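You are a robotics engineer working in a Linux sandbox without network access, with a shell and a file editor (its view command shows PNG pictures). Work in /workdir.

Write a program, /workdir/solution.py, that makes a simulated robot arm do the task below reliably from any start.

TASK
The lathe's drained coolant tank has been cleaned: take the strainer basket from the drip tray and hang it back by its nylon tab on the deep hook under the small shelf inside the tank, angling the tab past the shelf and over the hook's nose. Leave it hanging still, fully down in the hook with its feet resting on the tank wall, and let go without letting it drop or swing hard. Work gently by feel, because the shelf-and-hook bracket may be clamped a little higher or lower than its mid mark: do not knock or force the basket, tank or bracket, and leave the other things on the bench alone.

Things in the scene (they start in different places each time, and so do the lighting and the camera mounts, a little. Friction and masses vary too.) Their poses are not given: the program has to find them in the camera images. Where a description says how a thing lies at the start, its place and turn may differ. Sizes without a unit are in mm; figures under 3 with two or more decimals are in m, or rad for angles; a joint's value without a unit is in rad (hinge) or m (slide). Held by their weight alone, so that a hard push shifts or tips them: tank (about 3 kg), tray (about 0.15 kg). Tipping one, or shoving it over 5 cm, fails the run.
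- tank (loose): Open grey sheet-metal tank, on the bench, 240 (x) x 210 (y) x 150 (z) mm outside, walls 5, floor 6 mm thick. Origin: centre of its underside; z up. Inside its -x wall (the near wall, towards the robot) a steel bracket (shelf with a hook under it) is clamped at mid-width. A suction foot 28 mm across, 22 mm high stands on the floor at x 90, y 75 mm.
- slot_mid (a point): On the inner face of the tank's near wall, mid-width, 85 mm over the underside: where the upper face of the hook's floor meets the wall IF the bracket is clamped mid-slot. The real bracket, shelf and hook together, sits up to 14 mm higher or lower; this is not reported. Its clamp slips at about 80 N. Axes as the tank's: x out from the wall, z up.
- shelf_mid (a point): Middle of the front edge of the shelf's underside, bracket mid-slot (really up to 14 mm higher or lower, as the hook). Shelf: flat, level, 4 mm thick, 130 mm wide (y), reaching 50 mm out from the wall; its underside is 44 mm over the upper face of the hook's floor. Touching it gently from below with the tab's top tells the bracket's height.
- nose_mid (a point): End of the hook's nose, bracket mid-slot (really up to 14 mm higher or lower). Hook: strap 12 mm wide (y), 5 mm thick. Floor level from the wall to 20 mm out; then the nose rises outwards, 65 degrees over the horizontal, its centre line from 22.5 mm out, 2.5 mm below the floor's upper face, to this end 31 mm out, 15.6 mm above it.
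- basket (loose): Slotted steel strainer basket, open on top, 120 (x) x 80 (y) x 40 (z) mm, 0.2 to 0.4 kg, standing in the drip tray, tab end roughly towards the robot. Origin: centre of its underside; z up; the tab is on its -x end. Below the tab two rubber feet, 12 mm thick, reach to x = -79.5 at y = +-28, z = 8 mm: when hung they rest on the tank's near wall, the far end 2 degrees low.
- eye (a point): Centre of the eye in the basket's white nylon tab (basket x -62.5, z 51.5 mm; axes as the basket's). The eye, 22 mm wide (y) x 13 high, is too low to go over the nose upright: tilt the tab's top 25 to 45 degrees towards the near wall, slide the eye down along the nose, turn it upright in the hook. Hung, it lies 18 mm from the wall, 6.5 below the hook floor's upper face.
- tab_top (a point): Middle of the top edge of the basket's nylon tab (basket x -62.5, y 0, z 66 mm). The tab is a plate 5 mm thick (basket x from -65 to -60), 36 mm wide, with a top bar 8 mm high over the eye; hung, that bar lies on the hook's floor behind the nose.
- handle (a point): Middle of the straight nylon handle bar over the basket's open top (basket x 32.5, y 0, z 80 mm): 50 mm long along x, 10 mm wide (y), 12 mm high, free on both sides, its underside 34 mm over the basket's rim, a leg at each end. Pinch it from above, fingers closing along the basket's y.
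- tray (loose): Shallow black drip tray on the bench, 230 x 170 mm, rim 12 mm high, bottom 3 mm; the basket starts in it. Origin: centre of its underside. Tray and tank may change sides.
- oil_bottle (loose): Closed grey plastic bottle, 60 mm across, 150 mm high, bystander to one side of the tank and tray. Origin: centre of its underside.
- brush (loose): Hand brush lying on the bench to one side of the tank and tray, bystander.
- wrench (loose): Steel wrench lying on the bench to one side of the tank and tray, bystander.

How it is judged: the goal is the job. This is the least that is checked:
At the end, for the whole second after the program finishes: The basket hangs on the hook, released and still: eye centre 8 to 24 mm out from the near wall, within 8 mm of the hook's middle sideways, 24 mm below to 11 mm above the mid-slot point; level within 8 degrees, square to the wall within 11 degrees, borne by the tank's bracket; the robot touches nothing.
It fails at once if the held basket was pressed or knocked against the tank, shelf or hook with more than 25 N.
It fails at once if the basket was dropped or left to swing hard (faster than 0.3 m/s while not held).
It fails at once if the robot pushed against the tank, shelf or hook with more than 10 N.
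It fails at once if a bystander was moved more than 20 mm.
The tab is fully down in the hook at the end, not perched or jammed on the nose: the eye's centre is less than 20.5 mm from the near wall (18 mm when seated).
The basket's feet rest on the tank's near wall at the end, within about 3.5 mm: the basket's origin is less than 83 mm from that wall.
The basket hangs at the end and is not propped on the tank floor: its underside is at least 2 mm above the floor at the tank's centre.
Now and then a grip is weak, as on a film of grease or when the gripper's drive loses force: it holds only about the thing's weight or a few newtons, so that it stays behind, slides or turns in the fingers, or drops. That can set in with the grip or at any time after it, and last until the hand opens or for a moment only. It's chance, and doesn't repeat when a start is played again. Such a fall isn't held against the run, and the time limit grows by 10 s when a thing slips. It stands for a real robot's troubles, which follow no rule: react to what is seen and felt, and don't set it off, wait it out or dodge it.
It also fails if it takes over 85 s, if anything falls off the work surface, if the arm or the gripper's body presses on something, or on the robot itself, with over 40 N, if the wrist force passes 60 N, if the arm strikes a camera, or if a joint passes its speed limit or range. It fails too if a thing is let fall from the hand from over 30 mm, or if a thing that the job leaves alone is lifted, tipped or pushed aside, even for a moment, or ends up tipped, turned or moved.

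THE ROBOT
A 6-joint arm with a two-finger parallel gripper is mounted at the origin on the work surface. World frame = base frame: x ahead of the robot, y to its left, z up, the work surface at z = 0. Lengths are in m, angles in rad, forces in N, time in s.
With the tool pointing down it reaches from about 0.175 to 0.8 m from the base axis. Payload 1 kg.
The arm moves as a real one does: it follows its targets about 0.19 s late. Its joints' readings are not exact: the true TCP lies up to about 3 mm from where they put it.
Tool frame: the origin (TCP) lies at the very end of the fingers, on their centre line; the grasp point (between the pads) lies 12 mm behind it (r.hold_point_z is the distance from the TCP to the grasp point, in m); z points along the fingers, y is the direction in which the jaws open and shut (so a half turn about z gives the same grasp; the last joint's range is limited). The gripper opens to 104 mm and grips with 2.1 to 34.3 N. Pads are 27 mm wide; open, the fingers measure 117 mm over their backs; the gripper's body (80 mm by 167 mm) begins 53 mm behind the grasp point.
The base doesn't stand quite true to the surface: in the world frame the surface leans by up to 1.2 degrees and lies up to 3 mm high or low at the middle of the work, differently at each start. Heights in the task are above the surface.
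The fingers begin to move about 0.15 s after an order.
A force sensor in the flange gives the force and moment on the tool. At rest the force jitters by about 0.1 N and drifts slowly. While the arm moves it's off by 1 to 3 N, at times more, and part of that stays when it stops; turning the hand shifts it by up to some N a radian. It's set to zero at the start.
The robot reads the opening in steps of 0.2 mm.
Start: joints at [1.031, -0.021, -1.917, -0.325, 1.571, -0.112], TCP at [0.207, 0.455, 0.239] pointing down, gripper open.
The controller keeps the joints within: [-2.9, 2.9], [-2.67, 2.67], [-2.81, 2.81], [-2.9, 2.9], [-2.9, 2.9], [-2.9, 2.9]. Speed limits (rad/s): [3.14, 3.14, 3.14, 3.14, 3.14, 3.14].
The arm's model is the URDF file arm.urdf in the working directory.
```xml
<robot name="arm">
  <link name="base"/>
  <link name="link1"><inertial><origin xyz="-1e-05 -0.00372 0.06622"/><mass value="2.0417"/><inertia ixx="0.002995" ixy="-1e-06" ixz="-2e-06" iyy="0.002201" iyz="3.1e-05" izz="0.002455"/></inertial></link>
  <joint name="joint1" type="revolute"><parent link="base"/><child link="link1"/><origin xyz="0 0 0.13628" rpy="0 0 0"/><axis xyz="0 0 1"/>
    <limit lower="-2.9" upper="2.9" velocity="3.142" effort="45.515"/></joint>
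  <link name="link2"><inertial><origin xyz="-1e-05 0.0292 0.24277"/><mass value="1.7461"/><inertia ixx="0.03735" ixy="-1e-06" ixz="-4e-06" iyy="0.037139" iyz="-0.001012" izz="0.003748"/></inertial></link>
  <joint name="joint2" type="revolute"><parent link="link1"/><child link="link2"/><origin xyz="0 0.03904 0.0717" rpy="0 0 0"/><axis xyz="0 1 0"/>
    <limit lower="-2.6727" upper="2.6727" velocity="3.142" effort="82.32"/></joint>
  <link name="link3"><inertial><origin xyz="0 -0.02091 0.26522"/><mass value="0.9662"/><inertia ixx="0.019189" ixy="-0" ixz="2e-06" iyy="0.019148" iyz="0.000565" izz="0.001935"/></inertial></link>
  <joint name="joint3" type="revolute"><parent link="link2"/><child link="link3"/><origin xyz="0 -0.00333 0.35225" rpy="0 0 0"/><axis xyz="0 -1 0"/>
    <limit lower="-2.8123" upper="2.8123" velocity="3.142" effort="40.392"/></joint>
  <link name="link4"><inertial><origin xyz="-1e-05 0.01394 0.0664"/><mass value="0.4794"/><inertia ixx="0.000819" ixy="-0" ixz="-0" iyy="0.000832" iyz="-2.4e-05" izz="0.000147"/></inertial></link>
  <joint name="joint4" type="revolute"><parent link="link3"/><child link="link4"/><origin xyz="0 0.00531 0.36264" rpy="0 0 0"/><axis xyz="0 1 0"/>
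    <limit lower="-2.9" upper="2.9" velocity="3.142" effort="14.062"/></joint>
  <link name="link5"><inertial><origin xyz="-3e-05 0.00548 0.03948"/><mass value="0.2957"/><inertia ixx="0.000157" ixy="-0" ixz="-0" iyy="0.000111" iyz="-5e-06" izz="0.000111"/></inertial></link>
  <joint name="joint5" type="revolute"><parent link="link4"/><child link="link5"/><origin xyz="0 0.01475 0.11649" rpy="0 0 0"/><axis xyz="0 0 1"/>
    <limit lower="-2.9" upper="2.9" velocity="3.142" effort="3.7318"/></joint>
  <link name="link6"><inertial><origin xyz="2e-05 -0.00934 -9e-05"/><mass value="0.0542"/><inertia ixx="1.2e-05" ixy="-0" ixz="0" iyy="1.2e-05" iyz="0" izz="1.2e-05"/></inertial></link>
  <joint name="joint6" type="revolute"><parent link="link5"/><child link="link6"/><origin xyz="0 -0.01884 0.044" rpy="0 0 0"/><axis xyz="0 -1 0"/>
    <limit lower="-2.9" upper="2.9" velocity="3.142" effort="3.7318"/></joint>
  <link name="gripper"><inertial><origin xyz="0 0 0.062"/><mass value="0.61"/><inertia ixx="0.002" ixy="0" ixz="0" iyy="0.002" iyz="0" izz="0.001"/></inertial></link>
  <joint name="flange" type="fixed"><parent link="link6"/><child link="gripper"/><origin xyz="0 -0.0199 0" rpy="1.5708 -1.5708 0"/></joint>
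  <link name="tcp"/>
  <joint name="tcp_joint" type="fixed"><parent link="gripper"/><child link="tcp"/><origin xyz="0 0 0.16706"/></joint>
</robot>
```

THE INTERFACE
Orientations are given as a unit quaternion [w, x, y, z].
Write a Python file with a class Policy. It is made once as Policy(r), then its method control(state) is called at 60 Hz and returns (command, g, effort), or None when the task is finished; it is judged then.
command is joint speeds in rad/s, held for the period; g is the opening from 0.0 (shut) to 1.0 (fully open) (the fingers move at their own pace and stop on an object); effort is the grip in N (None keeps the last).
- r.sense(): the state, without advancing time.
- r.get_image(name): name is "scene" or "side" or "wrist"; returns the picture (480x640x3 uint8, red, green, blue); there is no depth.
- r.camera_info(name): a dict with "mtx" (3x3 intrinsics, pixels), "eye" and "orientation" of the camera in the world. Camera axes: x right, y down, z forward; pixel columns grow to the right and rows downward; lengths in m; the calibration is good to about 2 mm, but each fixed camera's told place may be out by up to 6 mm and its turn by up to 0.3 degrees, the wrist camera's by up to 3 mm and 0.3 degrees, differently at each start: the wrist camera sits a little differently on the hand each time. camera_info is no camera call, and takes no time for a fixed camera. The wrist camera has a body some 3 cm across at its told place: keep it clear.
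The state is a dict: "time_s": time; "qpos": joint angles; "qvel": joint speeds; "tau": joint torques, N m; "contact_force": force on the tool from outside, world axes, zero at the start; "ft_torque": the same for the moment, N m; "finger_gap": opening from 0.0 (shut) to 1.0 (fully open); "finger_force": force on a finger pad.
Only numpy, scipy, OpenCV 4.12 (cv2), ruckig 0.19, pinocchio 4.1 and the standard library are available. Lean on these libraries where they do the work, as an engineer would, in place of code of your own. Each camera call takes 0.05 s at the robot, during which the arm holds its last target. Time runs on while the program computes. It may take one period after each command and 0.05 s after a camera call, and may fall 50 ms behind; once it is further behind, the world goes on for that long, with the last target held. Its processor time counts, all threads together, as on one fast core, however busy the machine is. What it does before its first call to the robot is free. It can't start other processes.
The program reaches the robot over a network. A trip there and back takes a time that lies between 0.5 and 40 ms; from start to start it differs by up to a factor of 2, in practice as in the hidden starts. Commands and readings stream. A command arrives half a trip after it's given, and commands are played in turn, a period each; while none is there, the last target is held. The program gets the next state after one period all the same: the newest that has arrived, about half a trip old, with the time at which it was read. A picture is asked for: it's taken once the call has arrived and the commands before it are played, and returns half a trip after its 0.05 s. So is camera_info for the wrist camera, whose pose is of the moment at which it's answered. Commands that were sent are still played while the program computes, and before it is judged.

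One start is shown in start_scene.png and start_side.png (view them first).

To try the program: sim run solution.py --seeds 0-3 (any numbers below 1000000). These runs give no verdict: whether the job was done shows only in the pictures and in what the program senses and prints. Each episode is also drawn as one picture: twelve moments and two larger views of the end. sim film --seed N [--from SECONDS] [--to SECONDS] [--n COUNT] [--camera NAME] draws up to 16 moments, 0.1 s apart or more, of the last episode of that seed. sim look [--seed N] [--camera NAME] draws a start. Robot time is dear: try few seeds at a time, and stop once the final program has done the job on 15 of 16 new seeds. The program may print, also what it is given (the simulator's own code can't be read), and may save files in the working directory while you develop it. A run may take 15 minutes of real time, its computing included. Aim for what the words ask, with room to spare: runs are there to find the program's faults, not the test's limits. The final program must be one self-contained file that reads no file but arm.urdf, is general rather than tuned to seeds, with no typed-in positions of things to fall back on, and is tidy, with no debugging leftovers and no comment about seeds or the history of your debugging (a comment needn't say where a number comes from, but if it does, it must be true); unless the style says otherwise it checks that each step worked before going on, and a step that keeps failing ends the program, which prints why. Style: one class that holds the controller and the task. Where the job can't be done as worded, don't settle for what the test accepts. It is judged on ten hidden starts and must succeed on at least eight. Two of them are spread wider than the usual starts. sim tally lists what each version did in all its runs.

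View /workdir/start_scene.png

View /workdir/start_side.png

```bash
cd /workdir; ls -la; sim --help; sim run --help; sim look --help; sim film --help; nproc; python -V; python -c "import matplotlib; print('mpl')"
```

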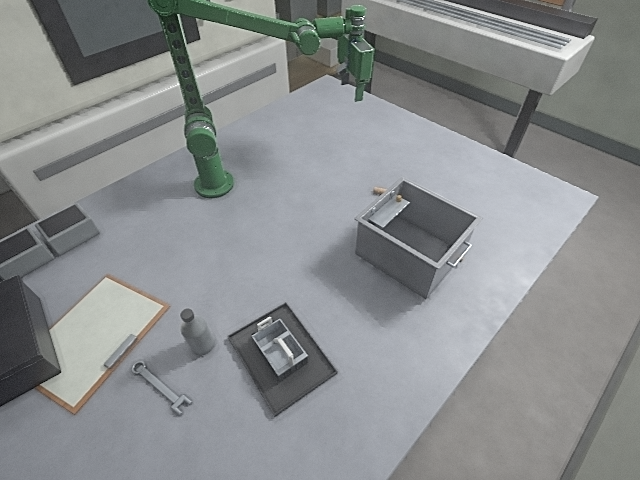

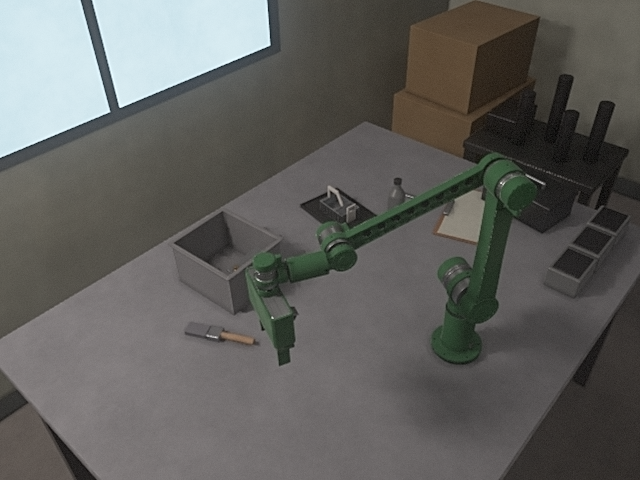

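```text
total 816
drwxr-xr-x  3 agent agent   4096 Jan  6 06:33 .
drwxr-xr-x 23 root  root    4096 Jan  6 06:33 ..
-rw-r--r--  1 agent agent   3043 Jan  1  1970 arm.urdf
drwxr-xr-x  2 agent agent   4096 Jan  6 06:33 pics
-rw-r--r--  1 agent agent 416161 Jan  1  1970 start_scene.png
-rw-r--r--  1 agent agent 397537 Jan  1  1970 start_side.png
usage: sim [-h] {run,look,film,tally} ...

positional arguments:
  {run,look,film,tally}

options:
  -h, --help            show this help message and exit
usage: sim run [-h] [--seeds SEEDS] [--film] program

positional arguments:
  program

options:
  -h, --help     show this help message and exit
  --seeds SEEDS
  --film
usage: sim look [-h] [--seed SEED] [--camera CAMERA]

options:
  -h, --help       show this help message and exit
  --seed SEED
  --camera CAMERA
usage: sim film [-h] [--seed SEED] [--from START] [--to STOP] [--n N]
                [--camera CAMERA]

options:
  -h, --help       show this help message and exit
  --seed SEED
  --from START
  --to STOP
  --n N
  --camera CAMERA
4
Python 3.13.15
Traceback (most recent call last):
  File "<string>", line 1, in <module>
    import matplotlib; print('mpl')
    ^^^^^^^^^^^^^^^^^
ModuleNotFoundError: No module named 'matplotlib'
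```

```bash
cd /workdir; cat arm.urdf | head -5; ls pics; for s in 0 1 2 3 4 5; do sim look --seed $s; done; sim look --seed 0 --camera wrist; ls pics
```

```text
<robot name="arm">
  <link name="base"/>
  <link name="link1"><inertial><origin xyz="-1e-05 -0.00372 0.06622"/><mass value="2.0417"/><inertia ixx="0.002995" ixy="-1e-06" ixz="-2e-06" iyy="0.002201" iyz="3.1e-05" izz="0.002455"/></inertial></link>
  <joint name="joint1" type="revolute"><parent link="base"/><child link="link1"/><origin xyz="0 0 0.13628" rpy="0 0 0"/><axis xyz="0 0 1"/>
    <limit lower="-2.9" upper="2.9" velocity="3.142" effort="45.515"/></joint>
picture: /workdir/pics/look_1.png
picture: /workdir/pics/look_2.png
picture: /workdir/pics/look_3.png
picture: /workdir/pics/look_4.png
picture: /workdir/pics/look_5.png
picture: /workdir/pics/look_6.png
picture: /workdir/pics/look_7.png
look_1.png
look_2.png
look_3.png
look_4.png
look_5.png
look_6.png
look_7.png
```

```bash
cd /workdir; python -c "
import cv2,numpy as np
I=[cv2.imread(f'pics/look_{i}.png') for i in range(1,8)]
print([i.shape for i in I])
cv2.imwrite('m.png',np.vstack([np.hstack(I[0:2]),np.hstack(I[2:4]),np.hstack(I[4:6])]))"
```

View /workdir/m.png

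View /workdir/pics/look_7.png

```text
[(480, 640, 3), (480, 640, 3), (480, 640, 3), (480, 640, 3), (480, 640, 3), (480, 640, 3), (480, 640, 3)]
```

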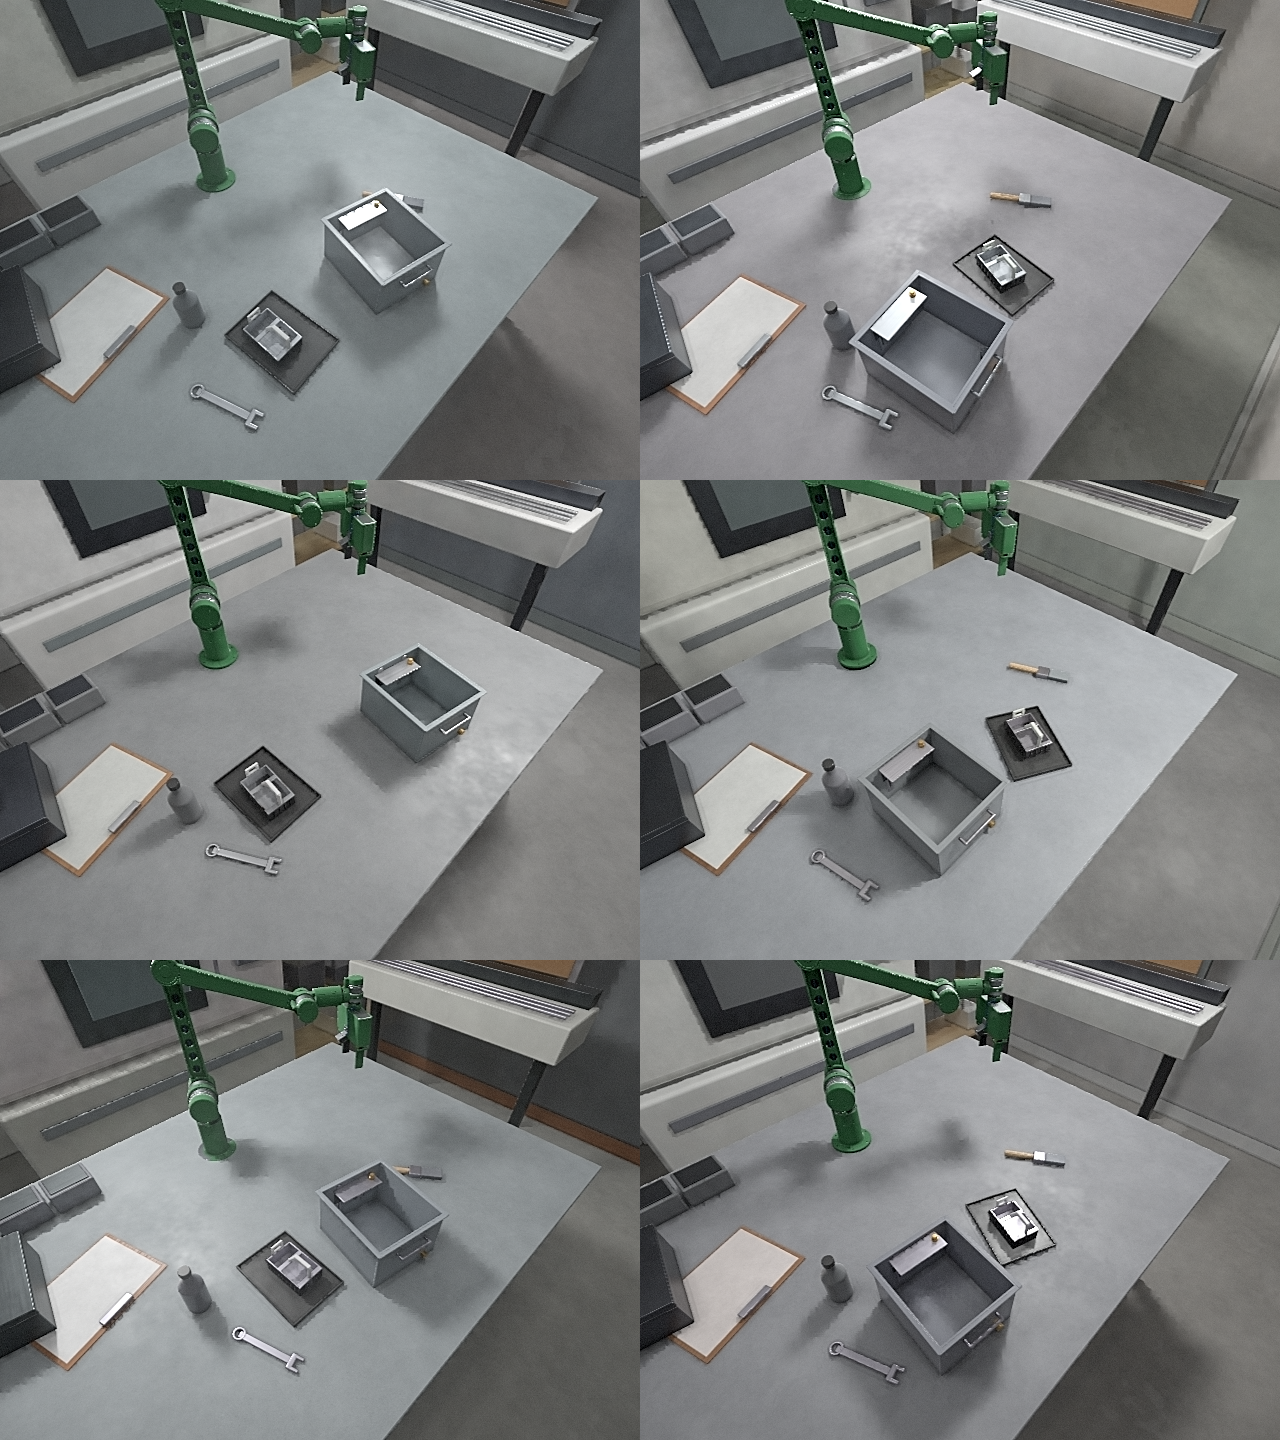

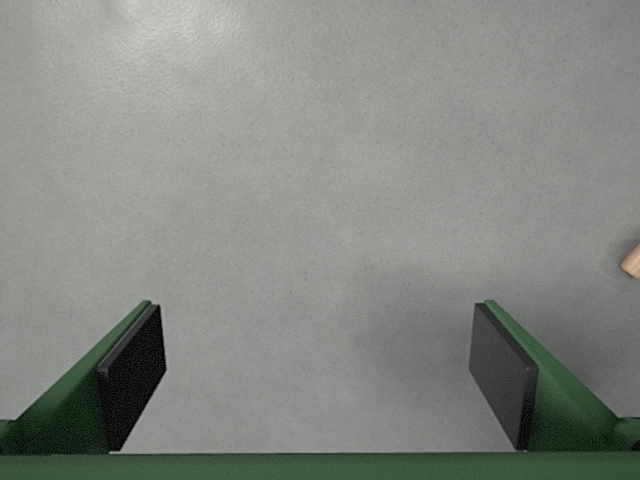

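```bash
cd /workdir; mkdir -p d; cat > probe0.py <<'E'
import numpy as np, pinocchio as pin, cv2, os, pickle, time
np.set_printoptions(precision=4,suppress=True,linewidth=150)
class Policy:
    def __init__(s,r):
        s.r=r
        m=pin.buildModelFromUrdf('arm.urdf'); d=m.createData()
        st=r.sense(); print(st, r.hold_point_z, [a for a in dir(r) if a[0]!='_'])
        pin.framesForwardKinematics(m,d,np.array(st['qpos'])); T=d.oMf[m.getFrameId('tcp')]; print(T)
        D={}
        for n in ('scene','side','wrist'):
            c=r.camera_info(n); print(n,c); D[n]=(r.get_image(n),c)
        w,x,y,z=c['orientation']
        C=pin.SE3(pin.Quaternion(w,x,y,z).matrix(),np.array(c['eye'])); print(T.inverse()*C)
        pickle.dump(D,open('d/start_%d.pkl'%len(os.listdir('d')),'wb'))
    def control(s,st): return None
E
sim run probe0.py --seeds 0-1; ls d pics
```

```text
seed 0: ran (1.61 s)
  peaks (forces smoothed over 0.04 s; joint_speed as a share of its limit): {'wrist_N': 0.27, 'joint_speed': 0.0}
  printed:
    {'time_s': 0.0, 'qpos': array([ 1.0333, -0.0192, -1.9203, -0.3201,  1.5724, -0.1119]), 'qvel': array([ 0.0007, -0.0015,  0.0023, -0.0092, -0.0004, -0.0003]), 'tau': array([-0.0328, -8.5617,  9.072 , -1.8096, -0.0104,  0.0023]), 'contact_force': array([0., 0., 0.]), 'ft_torque': array([-0.0001, -0.001 ,  0.0006]), 'finger_force': 0.0, 'finger_gap': 1.0} 0.0115 ['PlanningError', 'camera_info', 'get_image', 'hold_point_z', 'sense']
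      R =
       0.412885    0.910759 -0.00662755
       0.910729   -0.412929 -0.00791012
    -0.00994092 -0.00276993   -0.999947
      p = 0.205075 0.453639  0.23512
    
    scene {'mtx': array([[390.8494,   0.    , 321.8223],
           [  0.    , 390.8494, 242.6175],
           [  0.    ,   0.    ,   1.    ]]), 'eye': array([ 0.9976, -0.495 ,  0.8935]), 'orientation': array([-0.3261,  0.8651,  0.3583, -0.1299])}
    side {'mtx': array([[588.6616,   0.    , 317.0908],
           [  0.    , 588.6616, 239.1321],
           [  0.    ,   0.    ,   1.    ]]), 'eye': array([-0.4362,  1.0001,  1.2265]), 'orientation': array([ 0.158 , -0.3385,  0.8369, -0.4001])}
    wrist {'mtx': array([[474.6844,   0.    , 319.7209],
           [  0.    , 474.6844, 242.2401],
           [  0.    ,   0.    ,   1.    ]]), 'eye': array([0.2368, 0.5204, 0.3803]), 'orientation': array([ 0.1386,  0.9675, -0.2092, -0.0312])}
      R =
    -0.000664878    -0.962414    -0.271587
               1 -0.000758403  0.000239404
    -0.000436378    -0.271586     0.962414
      p =  0.0724756 0.00097024  -0.145949
seed 1: ran (1.57 s)
  peaks (forces smoothed over 0.04 s; joint_speed as a share of its limit): {'wrist_N': 0.01, 'joint_speed': 0.0}
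  printed:
    {'time_s': 0.0, 'qpos': array([ 1.0334, -0.0192, -1.9166, -0.3201,  1.5726, -0.1118]), 'qvel': array([-0.0005,  0.0002, -0.0006, -0.0002, -0.0001,  0.0001]), 'tau': array([-0.1803, -8.4334, 10.1766, -1.8589, -0.0272,  0.0053]), 'contact_force': array([0., 0., 0.]), 'ft_torque': array([0.0112, 0.0075, 0.0042]), 'finger_force': 0.0, 'finger_gap': 1.0} 0.0115 ['PlanningError', 'camera_info', 'get_image', 'hold_point_z', 'sense']
      R =
       0.412923    0.910753  -0.0048521
       0.910744   -0.412944 -0.00464711
    -0.00623601 -0.00250012   -0.999977
      p = 0.205628 0.454711 0.236989
    
    scene {'mtx': array([[390.8494,   0.    , 321.8223],
           [  0.    , 390.8494, 242.6175],
           [  0.    ,   0.    ,   1.    ]]), 'eye': array([ 1.0143, -0.5055,  0.8504]), 'orientation': array([-0.3423,  0.8633,  0.3435, -0.1396])}
    side {'mtx': array([[588.6616,   0.    , 317.0908],
           [  0.    , 588.6616, 239.1321],
           [  0.    ,   0.    ,   1.    ]]), 'eye': array([-0.4166,  1.0294,  1.2411]), 'orientation': array([ 0.1558, -0.3251,  0.8436, -0.3981])}
    wrist {'mtx': array([[474.6844,   0.    , 319.7209],
           [  0.    , 474.6844, 242.2401],
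           [  0.    ,   0.    ,   1.    ]]), 'eye': array([0.2371, 0.521 , 0.3825]), 'orientation': array([ 0.1368,  0.9677, -0.2093, -0.0307])}
      R =
    -0.000646818    -0.962382      -0.2717
               1  -0.00073528  0.000223787
    -0.000415144      -0.2717     0.962382
      p =   0.0724719 0.000968728   -0.145925
2 run
d:
start_0.pkl
start_1.pkl

pics:
look_1.png
look_2.png
look_3.png
look_4.png
look_5.png
look_6.png
look_7.png
```

```bash
cd /workdir; cat > rect.py <<'E'
import numpy as np,cv2,pickle
from scipy.spatial.transform import Rotation as Ro
def rect(img,c,z,res=0.002):
    w,x,y,zz=c['orientation'];R=Ro.from_quat([x,y,zz,w]).as_matrix()
    X,Y=np.meshgrid(np.arange(0.1,0.9,res),np.arange(0.5,-0.5,-res))
    P=(np.stack([X,Y,0*X+z],-1)-c['eye'])@R@c['mtx'].T
    o=cv2.remap(img,(P[...,0]/P[...,2]).astype('f4'),(P[...,1]/P[...,2]).astype('f4'),cv2.INTER_CUBIC)
    o[::50]=(255,0,0);o[:,::50]=(255,0,0)
    return o
rows=[]
for i in (0,1):
    D=pickle.load(open(f'd/start_{i}.pkl','rb'))
    rows.append(np.hstack([rect(*D['scene'],.15),rect(*D['scene'],.01),rect(*D['side'],.15),rect(*D['side'],.01)]))
cv2.imwrite('m.png',np.vstack(rows)[...,::-1])
E
python rect.py
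```

View /workdir/m.png

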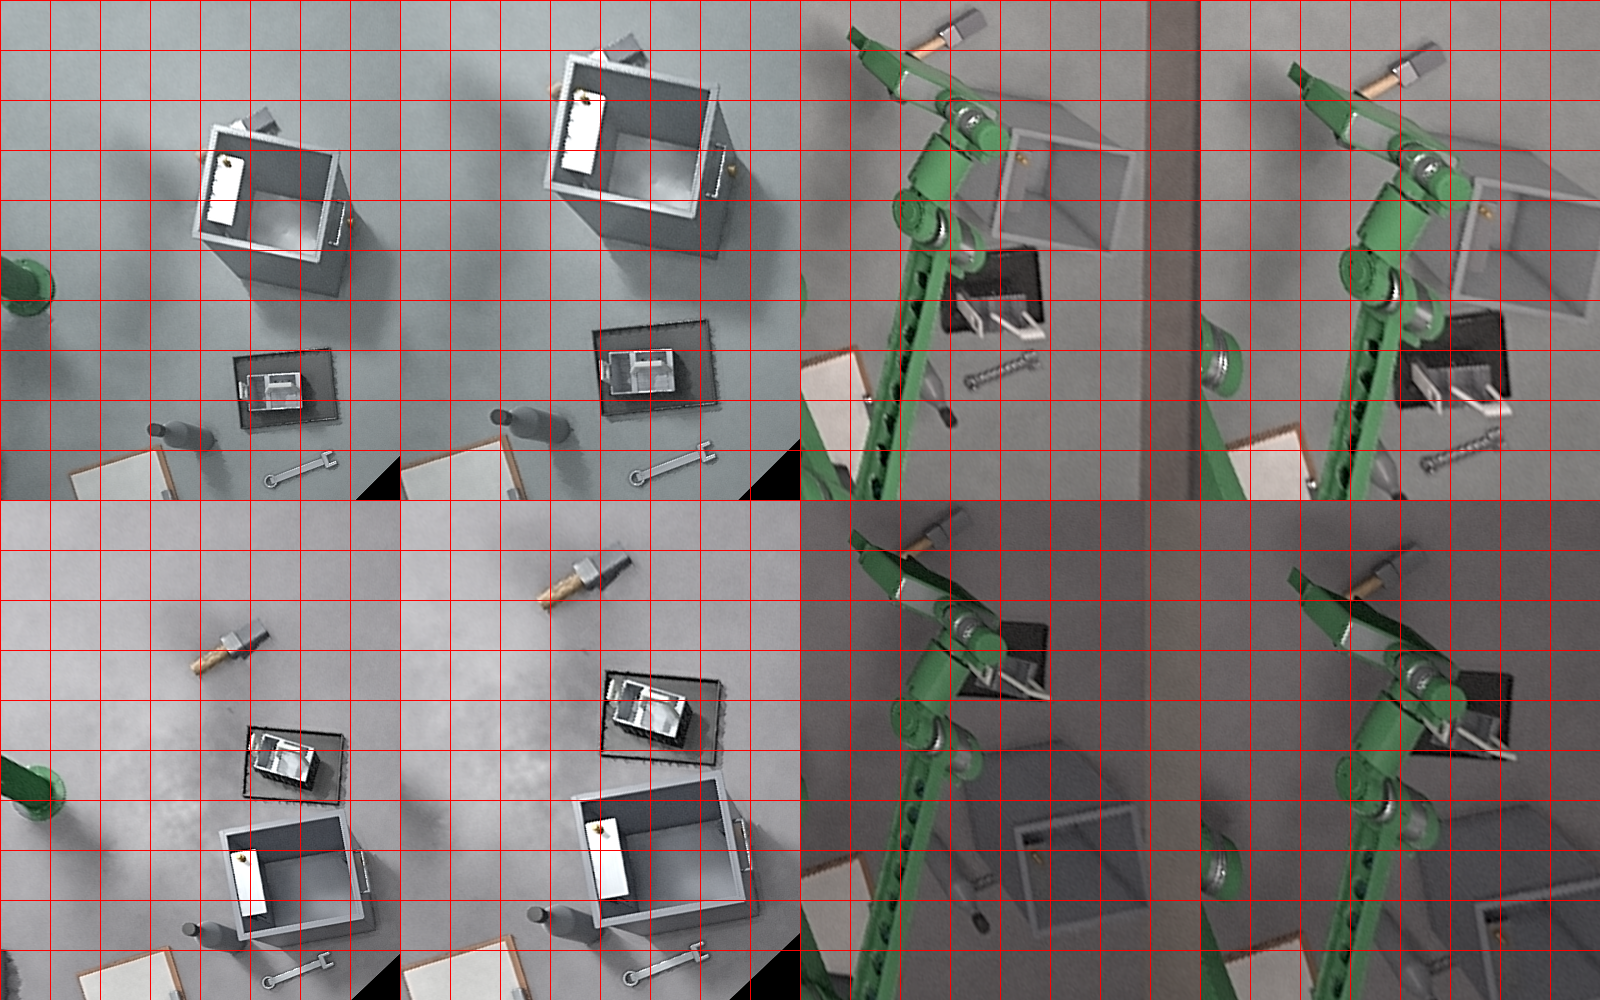

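```bash
cd /workdir; cat > probe1.py <<'E'
import numpy as np, pinocchio as pin, cv2, os, pickle, time
from scipy.spatial.transform import Rotation as Ro
np.set_printoptions(precision=4,suppress=True,linewidth=150)
def pose(p,yaw,pitch=0):
    T=np.eye(4);T[:3,:3]=Ro.from_euler('ZY',[yaw,pitch]).as_matrix()@np.diag([1,-1,-1.]);T[:3,3]=p;return T
class Policy:
    def __init__(s,r):
        s.r=r
        s.m=pin.buildModelFromUrdf('arm.urdf'); s.d=s.m.createData(); s.f=s.m.getFrameId('tcp')
        s.st=r.sense(); s.q=np.array(s.st['qpos']); s.g=1.; s.log=[]; s.views=[]; s.gen=s.task()
    def fk(s,q):
        pin.framesForwardKinematics(s.m,s.d,q); return s.d.oMf[s.f].homogeneous.copy()
    def ik(s,T,q):
        q=q.copy()
        for i in range(100):
            e=pin.log6(pin.SE3(np.linalg.inv(s.fk(q))@T)).vector
            if abs(e).max()<1e-6:break
            J=pin.computeFrameJacobian(s.m,s.d,q,s.f)
            dq=np.linalg.solve(J.T@J+1e-5*np.eye(6),J.T@e); q+=dq*min(1,.3/abs(dq).max())
        else: print('ik fail',T[:3,3])
        return q
    def mj(s,T,dur):
        q0=s.q.copy();q1=s.ik(T,q0);n=int(dur*60)
        for i in range(1,n+1):
            u=i/n; yield q0+(q1-q0)*(10*u**3-15*u**4+6*u**5)
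    def wait(s,t):
        for i in range(int(t*60)): yield s.q
    def view(s,name):
        yield from s.wait(.6)
        im=s.r.get_image('wrist');c=s.r.camera_info('wrist')
        s.views.append(dict(name=name,im=im,c=c,q=s.st['qpos'],qc=s.q.copy()))
        print(name,s.st['time_s'],s.st['qpos']-s.q,s.fk(s.st['qpos'])[:3,3]-s.fk(s.q)[:3,3],s.st['contact_force'],s.st['ft_torque'])
    def task(s):
        seed=0 if s.r.camera_info('scene')['eye'][0]<1.005 else 1
        tk,ty,b,by=[((.634,.116),-.2,(.59,-.24),0),((.686,-.246),.18,(.61,.08),-.35)][seed]
        def at(o,yaw,x,y,z,dy=0,p=0): return pose([o[0]+x*np.cos(yaw)-y*np.sin(yaw),o[1]+x*np.sin(yaw)+y*np.cos(yaw),z],yaw+dy,p)
        yield from s.mj(at(tk,ty,-.05,0,.33),2.5); yield from s.view('t0')
        yield from s.mj(at(tk,ty,-.03,0,.22),1.2); yield from s.view('t1')
        yield from s.mj(at(tk,ty,-.0,0,.18,0,.25),1.2); yield from s.view('t2')
        yield from s.mj(at(tk,ty,-.05,0,.25),1.2)
        yield from s.mj(at(b,by,-.03,0,.25),1.8); yield from s.view('b0')
        yield from s.mj(at(b,by,-.03,0,.14),1.2); yield from s.view('b1')
        yield from s.mj(at(b,by,.03,0,.12),1.2); yield from s.view('b2')
        yield from s.mj(at(b,by,-.02,0,.14,1.2),1.5); yield from s.view('b3')
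        yield from s.mj(at(b,by,.02,0,.13,0,.5),1.5); yield from s.view('b4')
        pickle.dump((s.views,s.log),open(f'd/p1_{seed}.pkl','wb'))
    def control(s,st):
        s.st=st; s.log.append((st,s.q.copy()))
        q=next(s.gen,None)
        if q is None: return None
        v=(q-s.q)*60; s.q=q.copy(); return v,s.g,None
E
sim run probe1.py --seeds 0-1; python -c "
import pickle,cv2,numpy as np
for s in (0,1):
    V,L=pickle.load(open(f'd/p1_{s}.pkl','rb'));I=[v['im'] for v in V];I.append(0*I[0])
    cv2.imwrite(f'm{s}.png',np.vstack([np.hstack(I[i:i+3]) for i in (0,3,6)])[...,::-1])
"
```

View /workdir/m0.png

View /workdir/m1.png

```text
seed 0: ran (20.48 s)
  peaks (forces smoothed over 0.04 s; joint_speed as a share of its limit): {'wrist_N': 0.87, 'joint_speed': 0.51}
  printed:
    t0 3.0833 [ 0.0001 -0.0015  0.0037 -0.0051  0.0008  0.0002] [0.0016 0.0004 0.0036] [ 8.5372 -9.1045  0.1084] [-0.3163 -0.2828 -0.1256]
    t1 5.025 [-0.002  -0.0016  0.0039 -0.0051 -0.0016  0.0001] [ 0.0025 -0.0013  0.0038] [ 7.9068 -9.2526  0.61  ] [-0.3307 -0.2703 -0.1017]
    t2 6.9583 [-0.002  -0.0016  0.0037 -0.0051 -0.0018  0.    ] [ 0.0027 -0.0015  0.0032] [ 7.2769 -9.0444 -1.7969] [-0.3707 -0.3901 -0.0263]
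    b0 10.6917 [ 0.0004 -0.0015  0.0037 -0.0051 -0.0016 -0.0002] [ 0.0018 -0.0011  0.0036] [ 8.279  -7.4117  0.9095] [-0.2671 -0.2757 -0.0858]
    b1 12.625 [-0.0021 -0.0015  0.0039 -0.0051 -0.0016  0.0001] [ 0.0017 -0.0028  0.0036] [ 8.0201 -7.2582  0.858 ] [-0.2409 -0.281  -0.0902]
    b2 14.5583 [-0.0021 -0.0015  0.0038 -0.0051 -0.0017  0.0001] [ 0.0017 -0.0028  0.0036] [ 7.3952 -7.6039  0.8101] [-0.2585 -0.2722 -0.0854]
    b3 16.8 [-0.002  -0.0012  0.004  -0.0049 -0.0017 -0.0001] [ 0.0017 -0.0027  0.0035] [0.0495 0.4256 0.2259] [ 0.0119  0.0099 -0.0038]
    b4 19.0333 [-0.0022 -0.0017  0.0035 -0.0053 -0.0015  0.0005] [ 0.0018 -0.0027  0.0029] [ 5.9932 -7.8302 -4.457 ] [-0.2898 -0.4759  0.0491]
seed 1: ran (20.29 s)
  peaks (forces smoothed over 0.04 s; joint_speed as a share of its limit): {'wrist_N': 1.11, 'joint_speed': 0.44}
  printed:
    t0 3.0833 [-0.0017 -0.0015  0.     -0.0051 -0.0003 -0.0002] [ 0.0003 -0.0015  0.0018] [-6.0169 -0.6423 -0.1513] [-0.029   0.0248 -0.0285]
    t1 4.9917 [-0.0022 -0.0015  0.0002 -0.0051 -0.0017 -0.    ] [ 0.0003 -0.0022  0.002 ] [-6.4628 -1.2646  0.5312] [-0.007   0.0258 -0.0263]
    t2 6.9 [-0.0032 -0.0016 -0.     -0.0051 -0.0017  0.0003] [ 0.0002 -0.003   0.0018] [-4.8457 -0.3545  0.5173] [ 0.0025 -0.0967 -0.0193]
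    b0 10.6083 [-0.0022 -0.0014  0.0001 -0.0051 -0.0034  0.0003] [ 0.0013 -0.0019  0.0017] [-8.6116  1.0871  0.0379] [-0.0138  0.0467 -0.0733]
    b1 12.525 [-0.0022 -0.0016  0.0002 -0.0051 -0.0018 -0.    ] [ 0.0014 -0.0016  0.0018] [-9.0722  0.8603  0.6654] [-0.0253  0.0269 -0.0824]
    b2 14.4417 [-0.0022 -0.0015  0.     -0.0051 -0.0019 -0.0001] [ 0.0013 -0.0017  0.0018] [-9.7829  1.1382 -0.4756] [-0.0013  0.0445 -0.079 ]
    b3 16.6583 [-0.0015 -0.0013  0.0003 -0.005  -0.0014 -0.0004] [ 0.0014 -0.0011  0.0017] [-1.2902 -0.6549 -0.2412] [-0.0023  0.0042 -0.0106]
    b4 18.8667 [-0.0024 -0.0016 -0.0001 -0.0052 -0.0022  0.0003] [ 0.0015 -0.002   0.0012] [-6.2769 -0.3847  1.2382] [-0.1218 -0.1508 -0.0655]
seed 0 drawn, picture: /workdir/pics/film_4_0.png
seed 1 drawn, picture: /workdir/pics/film_4_1.png
2 run
```

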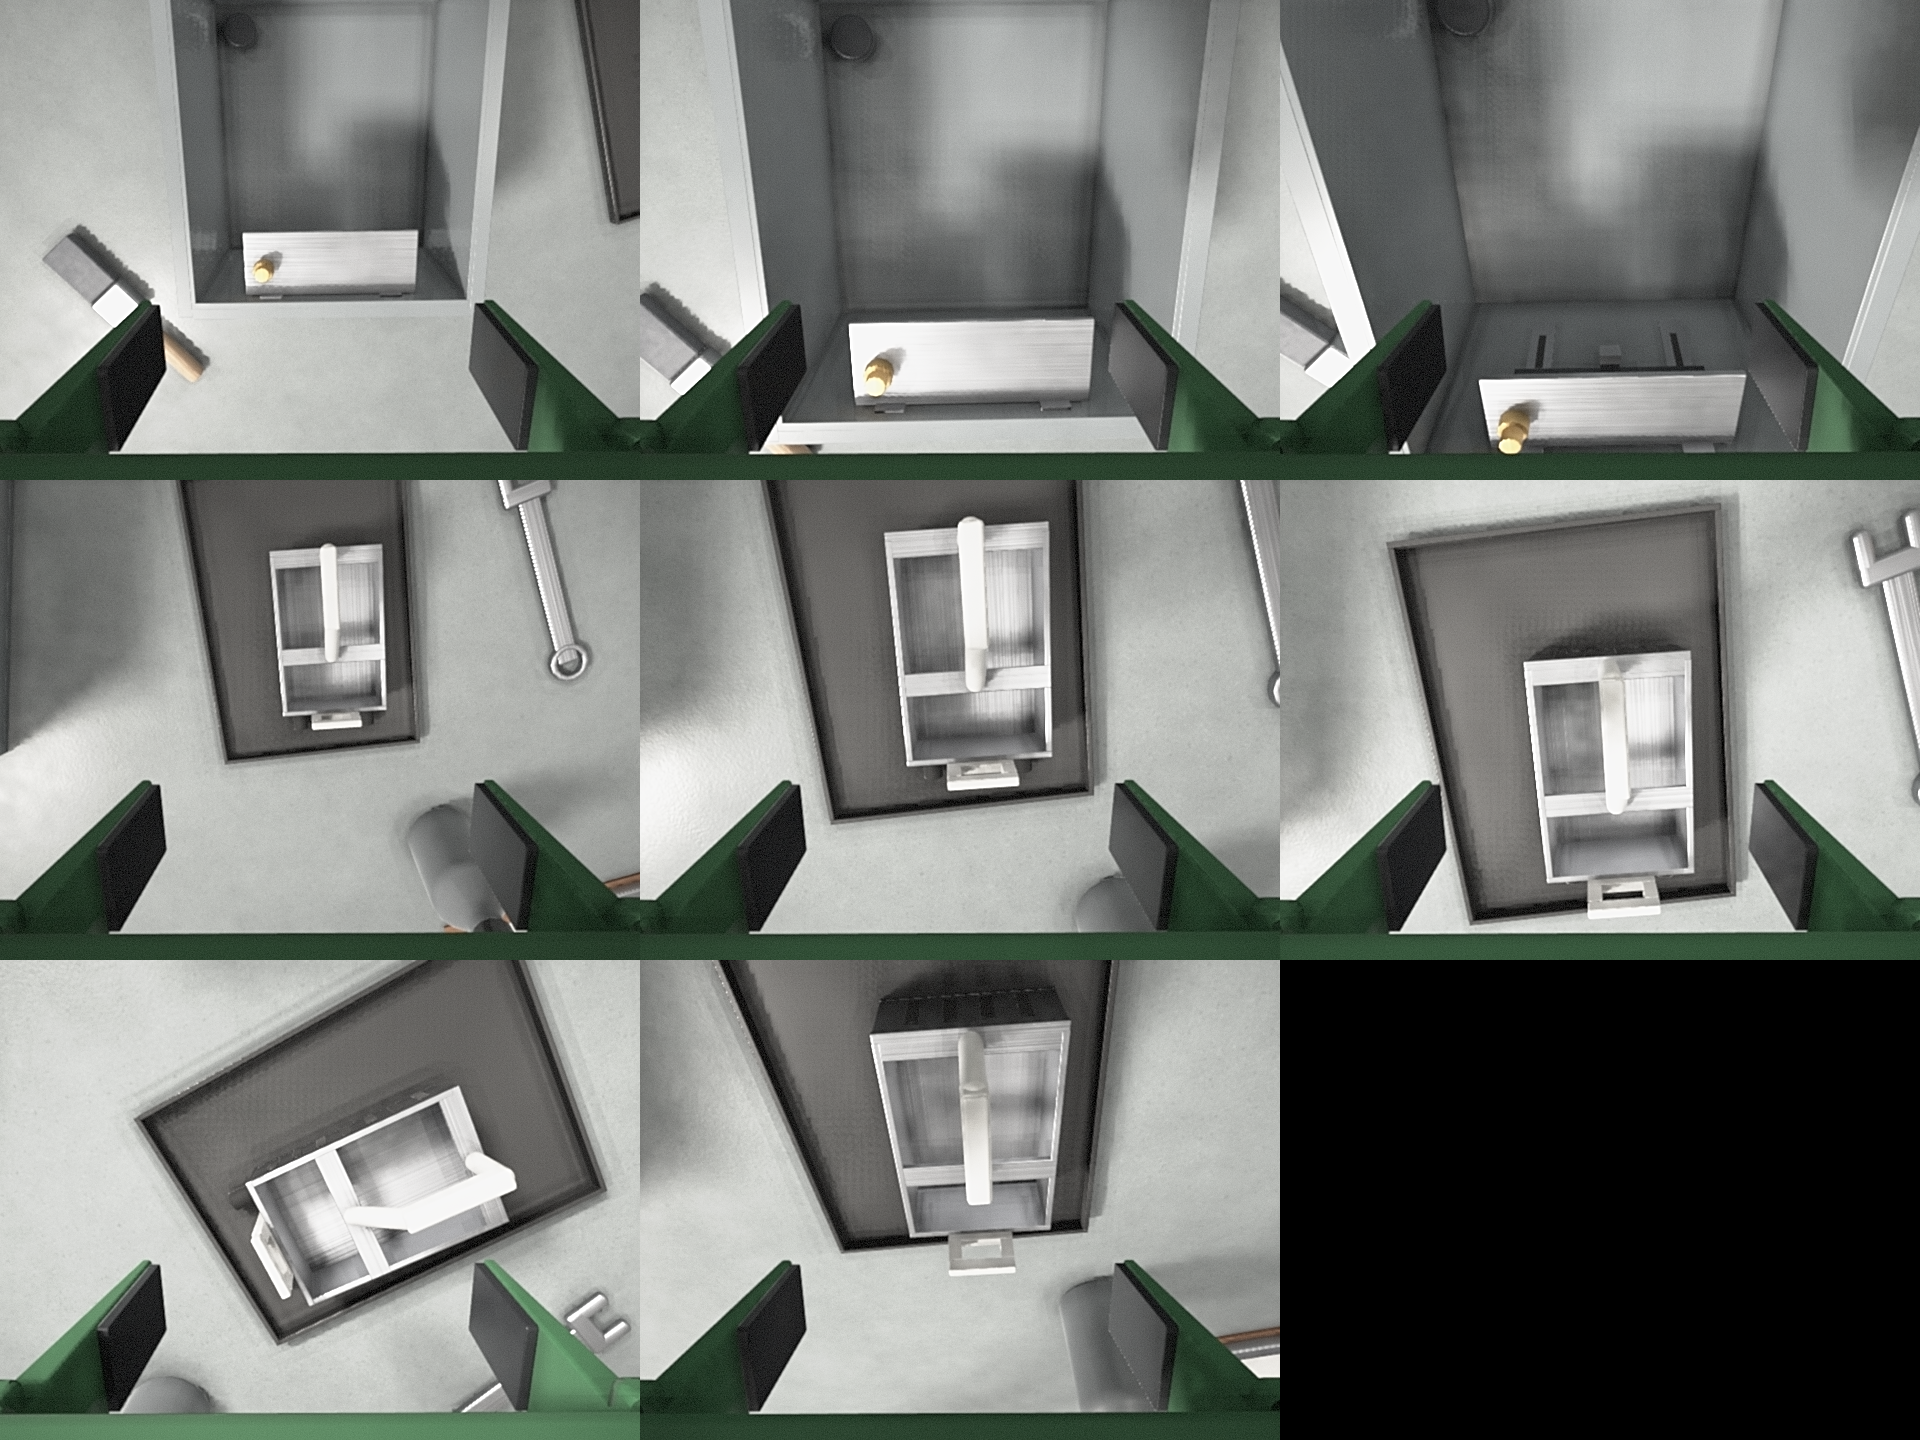

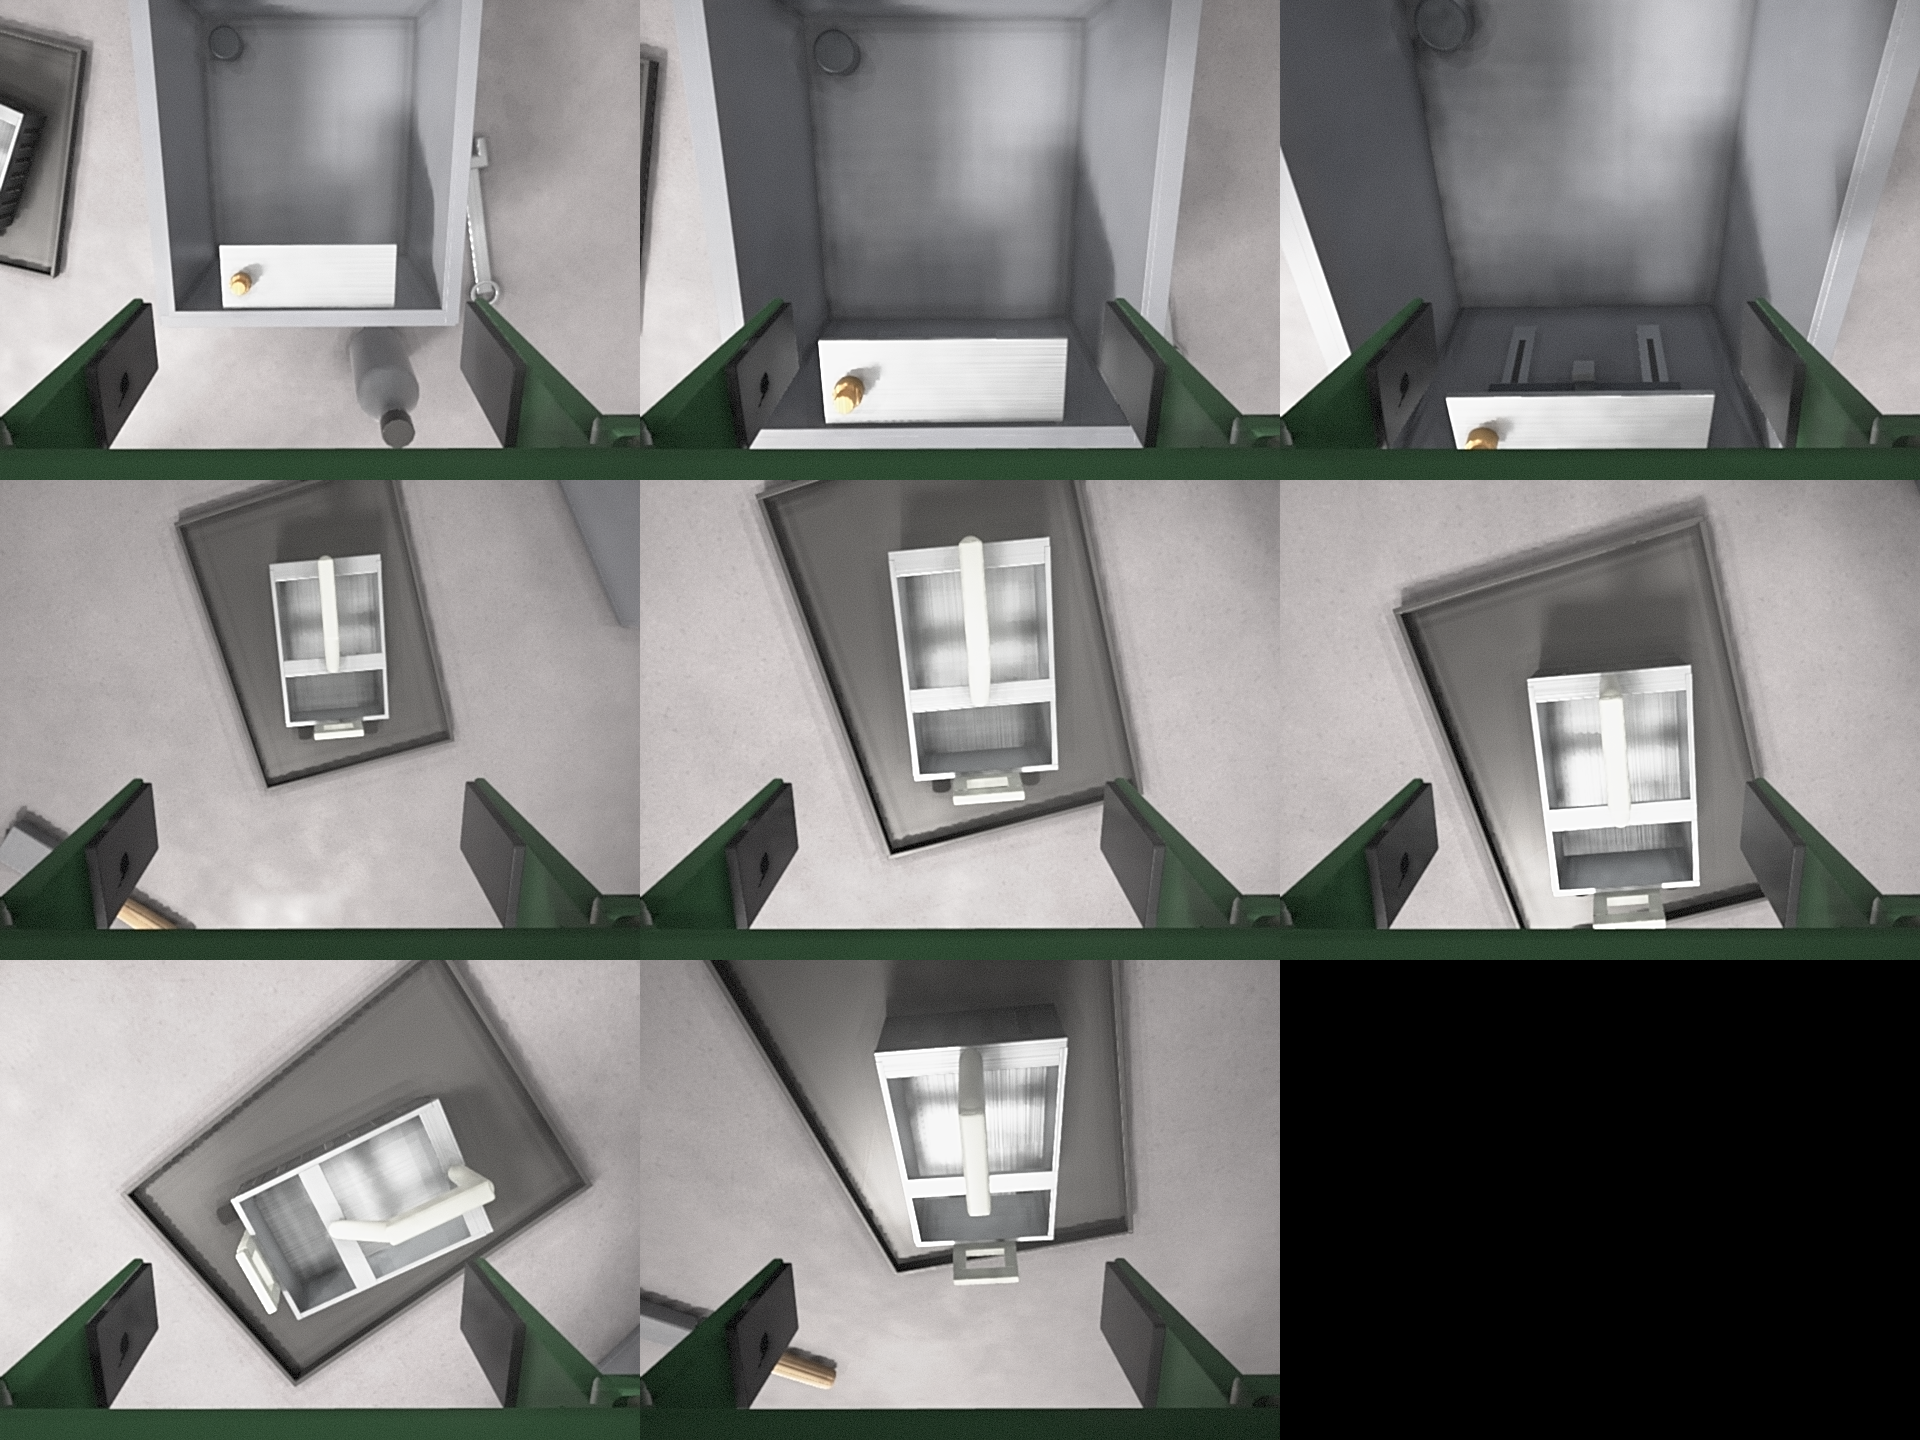

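```bash
cd /workdir; cat > plot.py <<'E'
import numpy as np,cv2
def plot(t,series,fn='m.png',W=1600,H=230):
    out=[]
    for name,Y in series:
        Y=np.array(Y,float).reshape(len(t),-1);im=np.full((H,W,3),255,'u1')
        lo,hi=np.nanmin(Y),np.nanmax(Y);hi+=1e-9
        X=(np.array(t)-t[0])/(t[-1]-t[0])*(W-70)+60
        step=1 if t[-1]-t[0]<30 else 2
        for k in np.arange(np.ceil(t[0]),t[-1],step):
            x=int((k-t[0])/(t[-1]-t[0])*(W-70)+60);cv2.line(im,(x,0),(x,H),(225,)*3);cv2.putText(im,'%g'%k,(x,H-3),0,.35,(0,0,0))
        for v in np.linspace(lo,hi,5):
            y=int(H-15-(v-lo)/(hi-lo)*(H-30));cv2.line(im,(60,y),(W,y),(225,)*3);cv2.putText(im,'%.3g'%v,(0,y),0,.4,(0,0,0))
        for j in range(Y.shape[1]):
            cv2.polylines(im,[np.c_[X,H-15-(Y[:,j]-lo)/(hi-lo)*(H-30)].astype('i4')],False,[(0,0,255),(0,160,0),(255,0,0),(0,160,200),(200,0,200),(0,0,0)][j%6])
        cv2.putText(im,name,(70,12),0,.5,(0,0,0));out.append(im)
    cv2.imwrite(fn,np.vstack(out))
E
cat > a.py <<'E'
import pickle,numpy as np,pinocchio as pin
from plot import plot
np.set_printoptions(precision=4,suppress=True,linewidth=150)
m=pin.buildModelFromUrdf('arm.urdf');d=m.createData();f=m.getFrameId('tcp')
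def fk(q): pin.framesForwardKinematics(m,d,np.array(q)); return d.oMf[f].homogeneous.copy()
from scipy.spatial.transform import Rotation as Ro
S=[]
for s in (0,1):
    V,L=pickle.load(open(f'd/p1_{s}.pkl','rb'))
    for v in V:
        w,x,y,z=v['c']['orientation'];C=np.eye(4);C[:3,:3]=Ro.from_quat([x,y,z,w]).as_matrix();C[:3,3]=v['c']['eye']
        X=np.linalg.inv(fk(v['q']))@C;print(X[:3,3]*1e3,Ro.from_matrix(X[:3,:3]).as_rotvec())
    t=[l[0]['time_s'] for l in L]
    R=[fk(l[0]['qpos'])[:3,:3] for l in L]
    if s==0: plot(t,[('F',[l[0]['contact_force'] for l in L]),('Ftool',[r.T@l[0]['contact_force'] for r,l in zip(R,L)]),('Mtool',[r.T@l[0]['ft_torque'] for r,l in zip(R,L)]),('qvel',[l[0]['qvel'] for l in L]),('qerr',[np.clip(l[0]['qpos']-l[1],-.01,.01) for l in L])])
    print(np.unique(np.round(np.diff(t),3),return_counts=True))
E
python a.py
```

View /workdir/m.png

```text
[  72.7543    1.7043 -145.9157] [-0.2159 -0.2164  1.5618]
[  72.4715    0.9853 -145.8184] [-0.2164 -0.2158  1.5607]
[  72.4975    0.9971 -145.8638] [-0.2163 -0.2159  1.5607]
[  72.2425    1.625  -145.9222] [-0.2152 -0.2163  1.5617]
[  72.4528    0.9688 -145.818 ] [-0.2163 -0.2159  1.5607]
[  72.4803    0.9623 -145.883 ] [-0.2163 -0.2158  1.5607]
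[  72.4246    0.9371 -145.9443] [-0.2163 -0.2157  1.5608]
[  72.5294    0.9174 -145.8707] [-0.2164 -0.2158  1.5606]
(array([0.   , 0.017, 0.15 , 0.158]), array([   1, 1078,    5,    2]))
[  72.3829    1.1292 -145.8719] [-0.2169 -0.2157  1.5609]
[  72.4673    0.966  -145.8382] [-0.2163 -0.2159  1.5607]
[  71.8093    2.3659 -145.6911] [-0.2163 -0.2163  1.5624]
[  72.4437    0.9425 -145.8858] [-0.216  -0.2164  1.5606]
[  72.4594    0.9681 -145.8388] [-0.2164 -0.2158  1.5607]
[  72.2557    0.4648 -145.8981] [-0.2163 -0.2157  1.5599]
[  72.4446    0.944  -145.9181] [-0.2164 -0.2157  1.5607]
[  72.3109    0.4319 -145.763 ] [-0.2166 -0.2156  1.5601]
(array([0.   , 0.017, 0.125, 0.133]), array([   1, 1078,    4,    3]))
```

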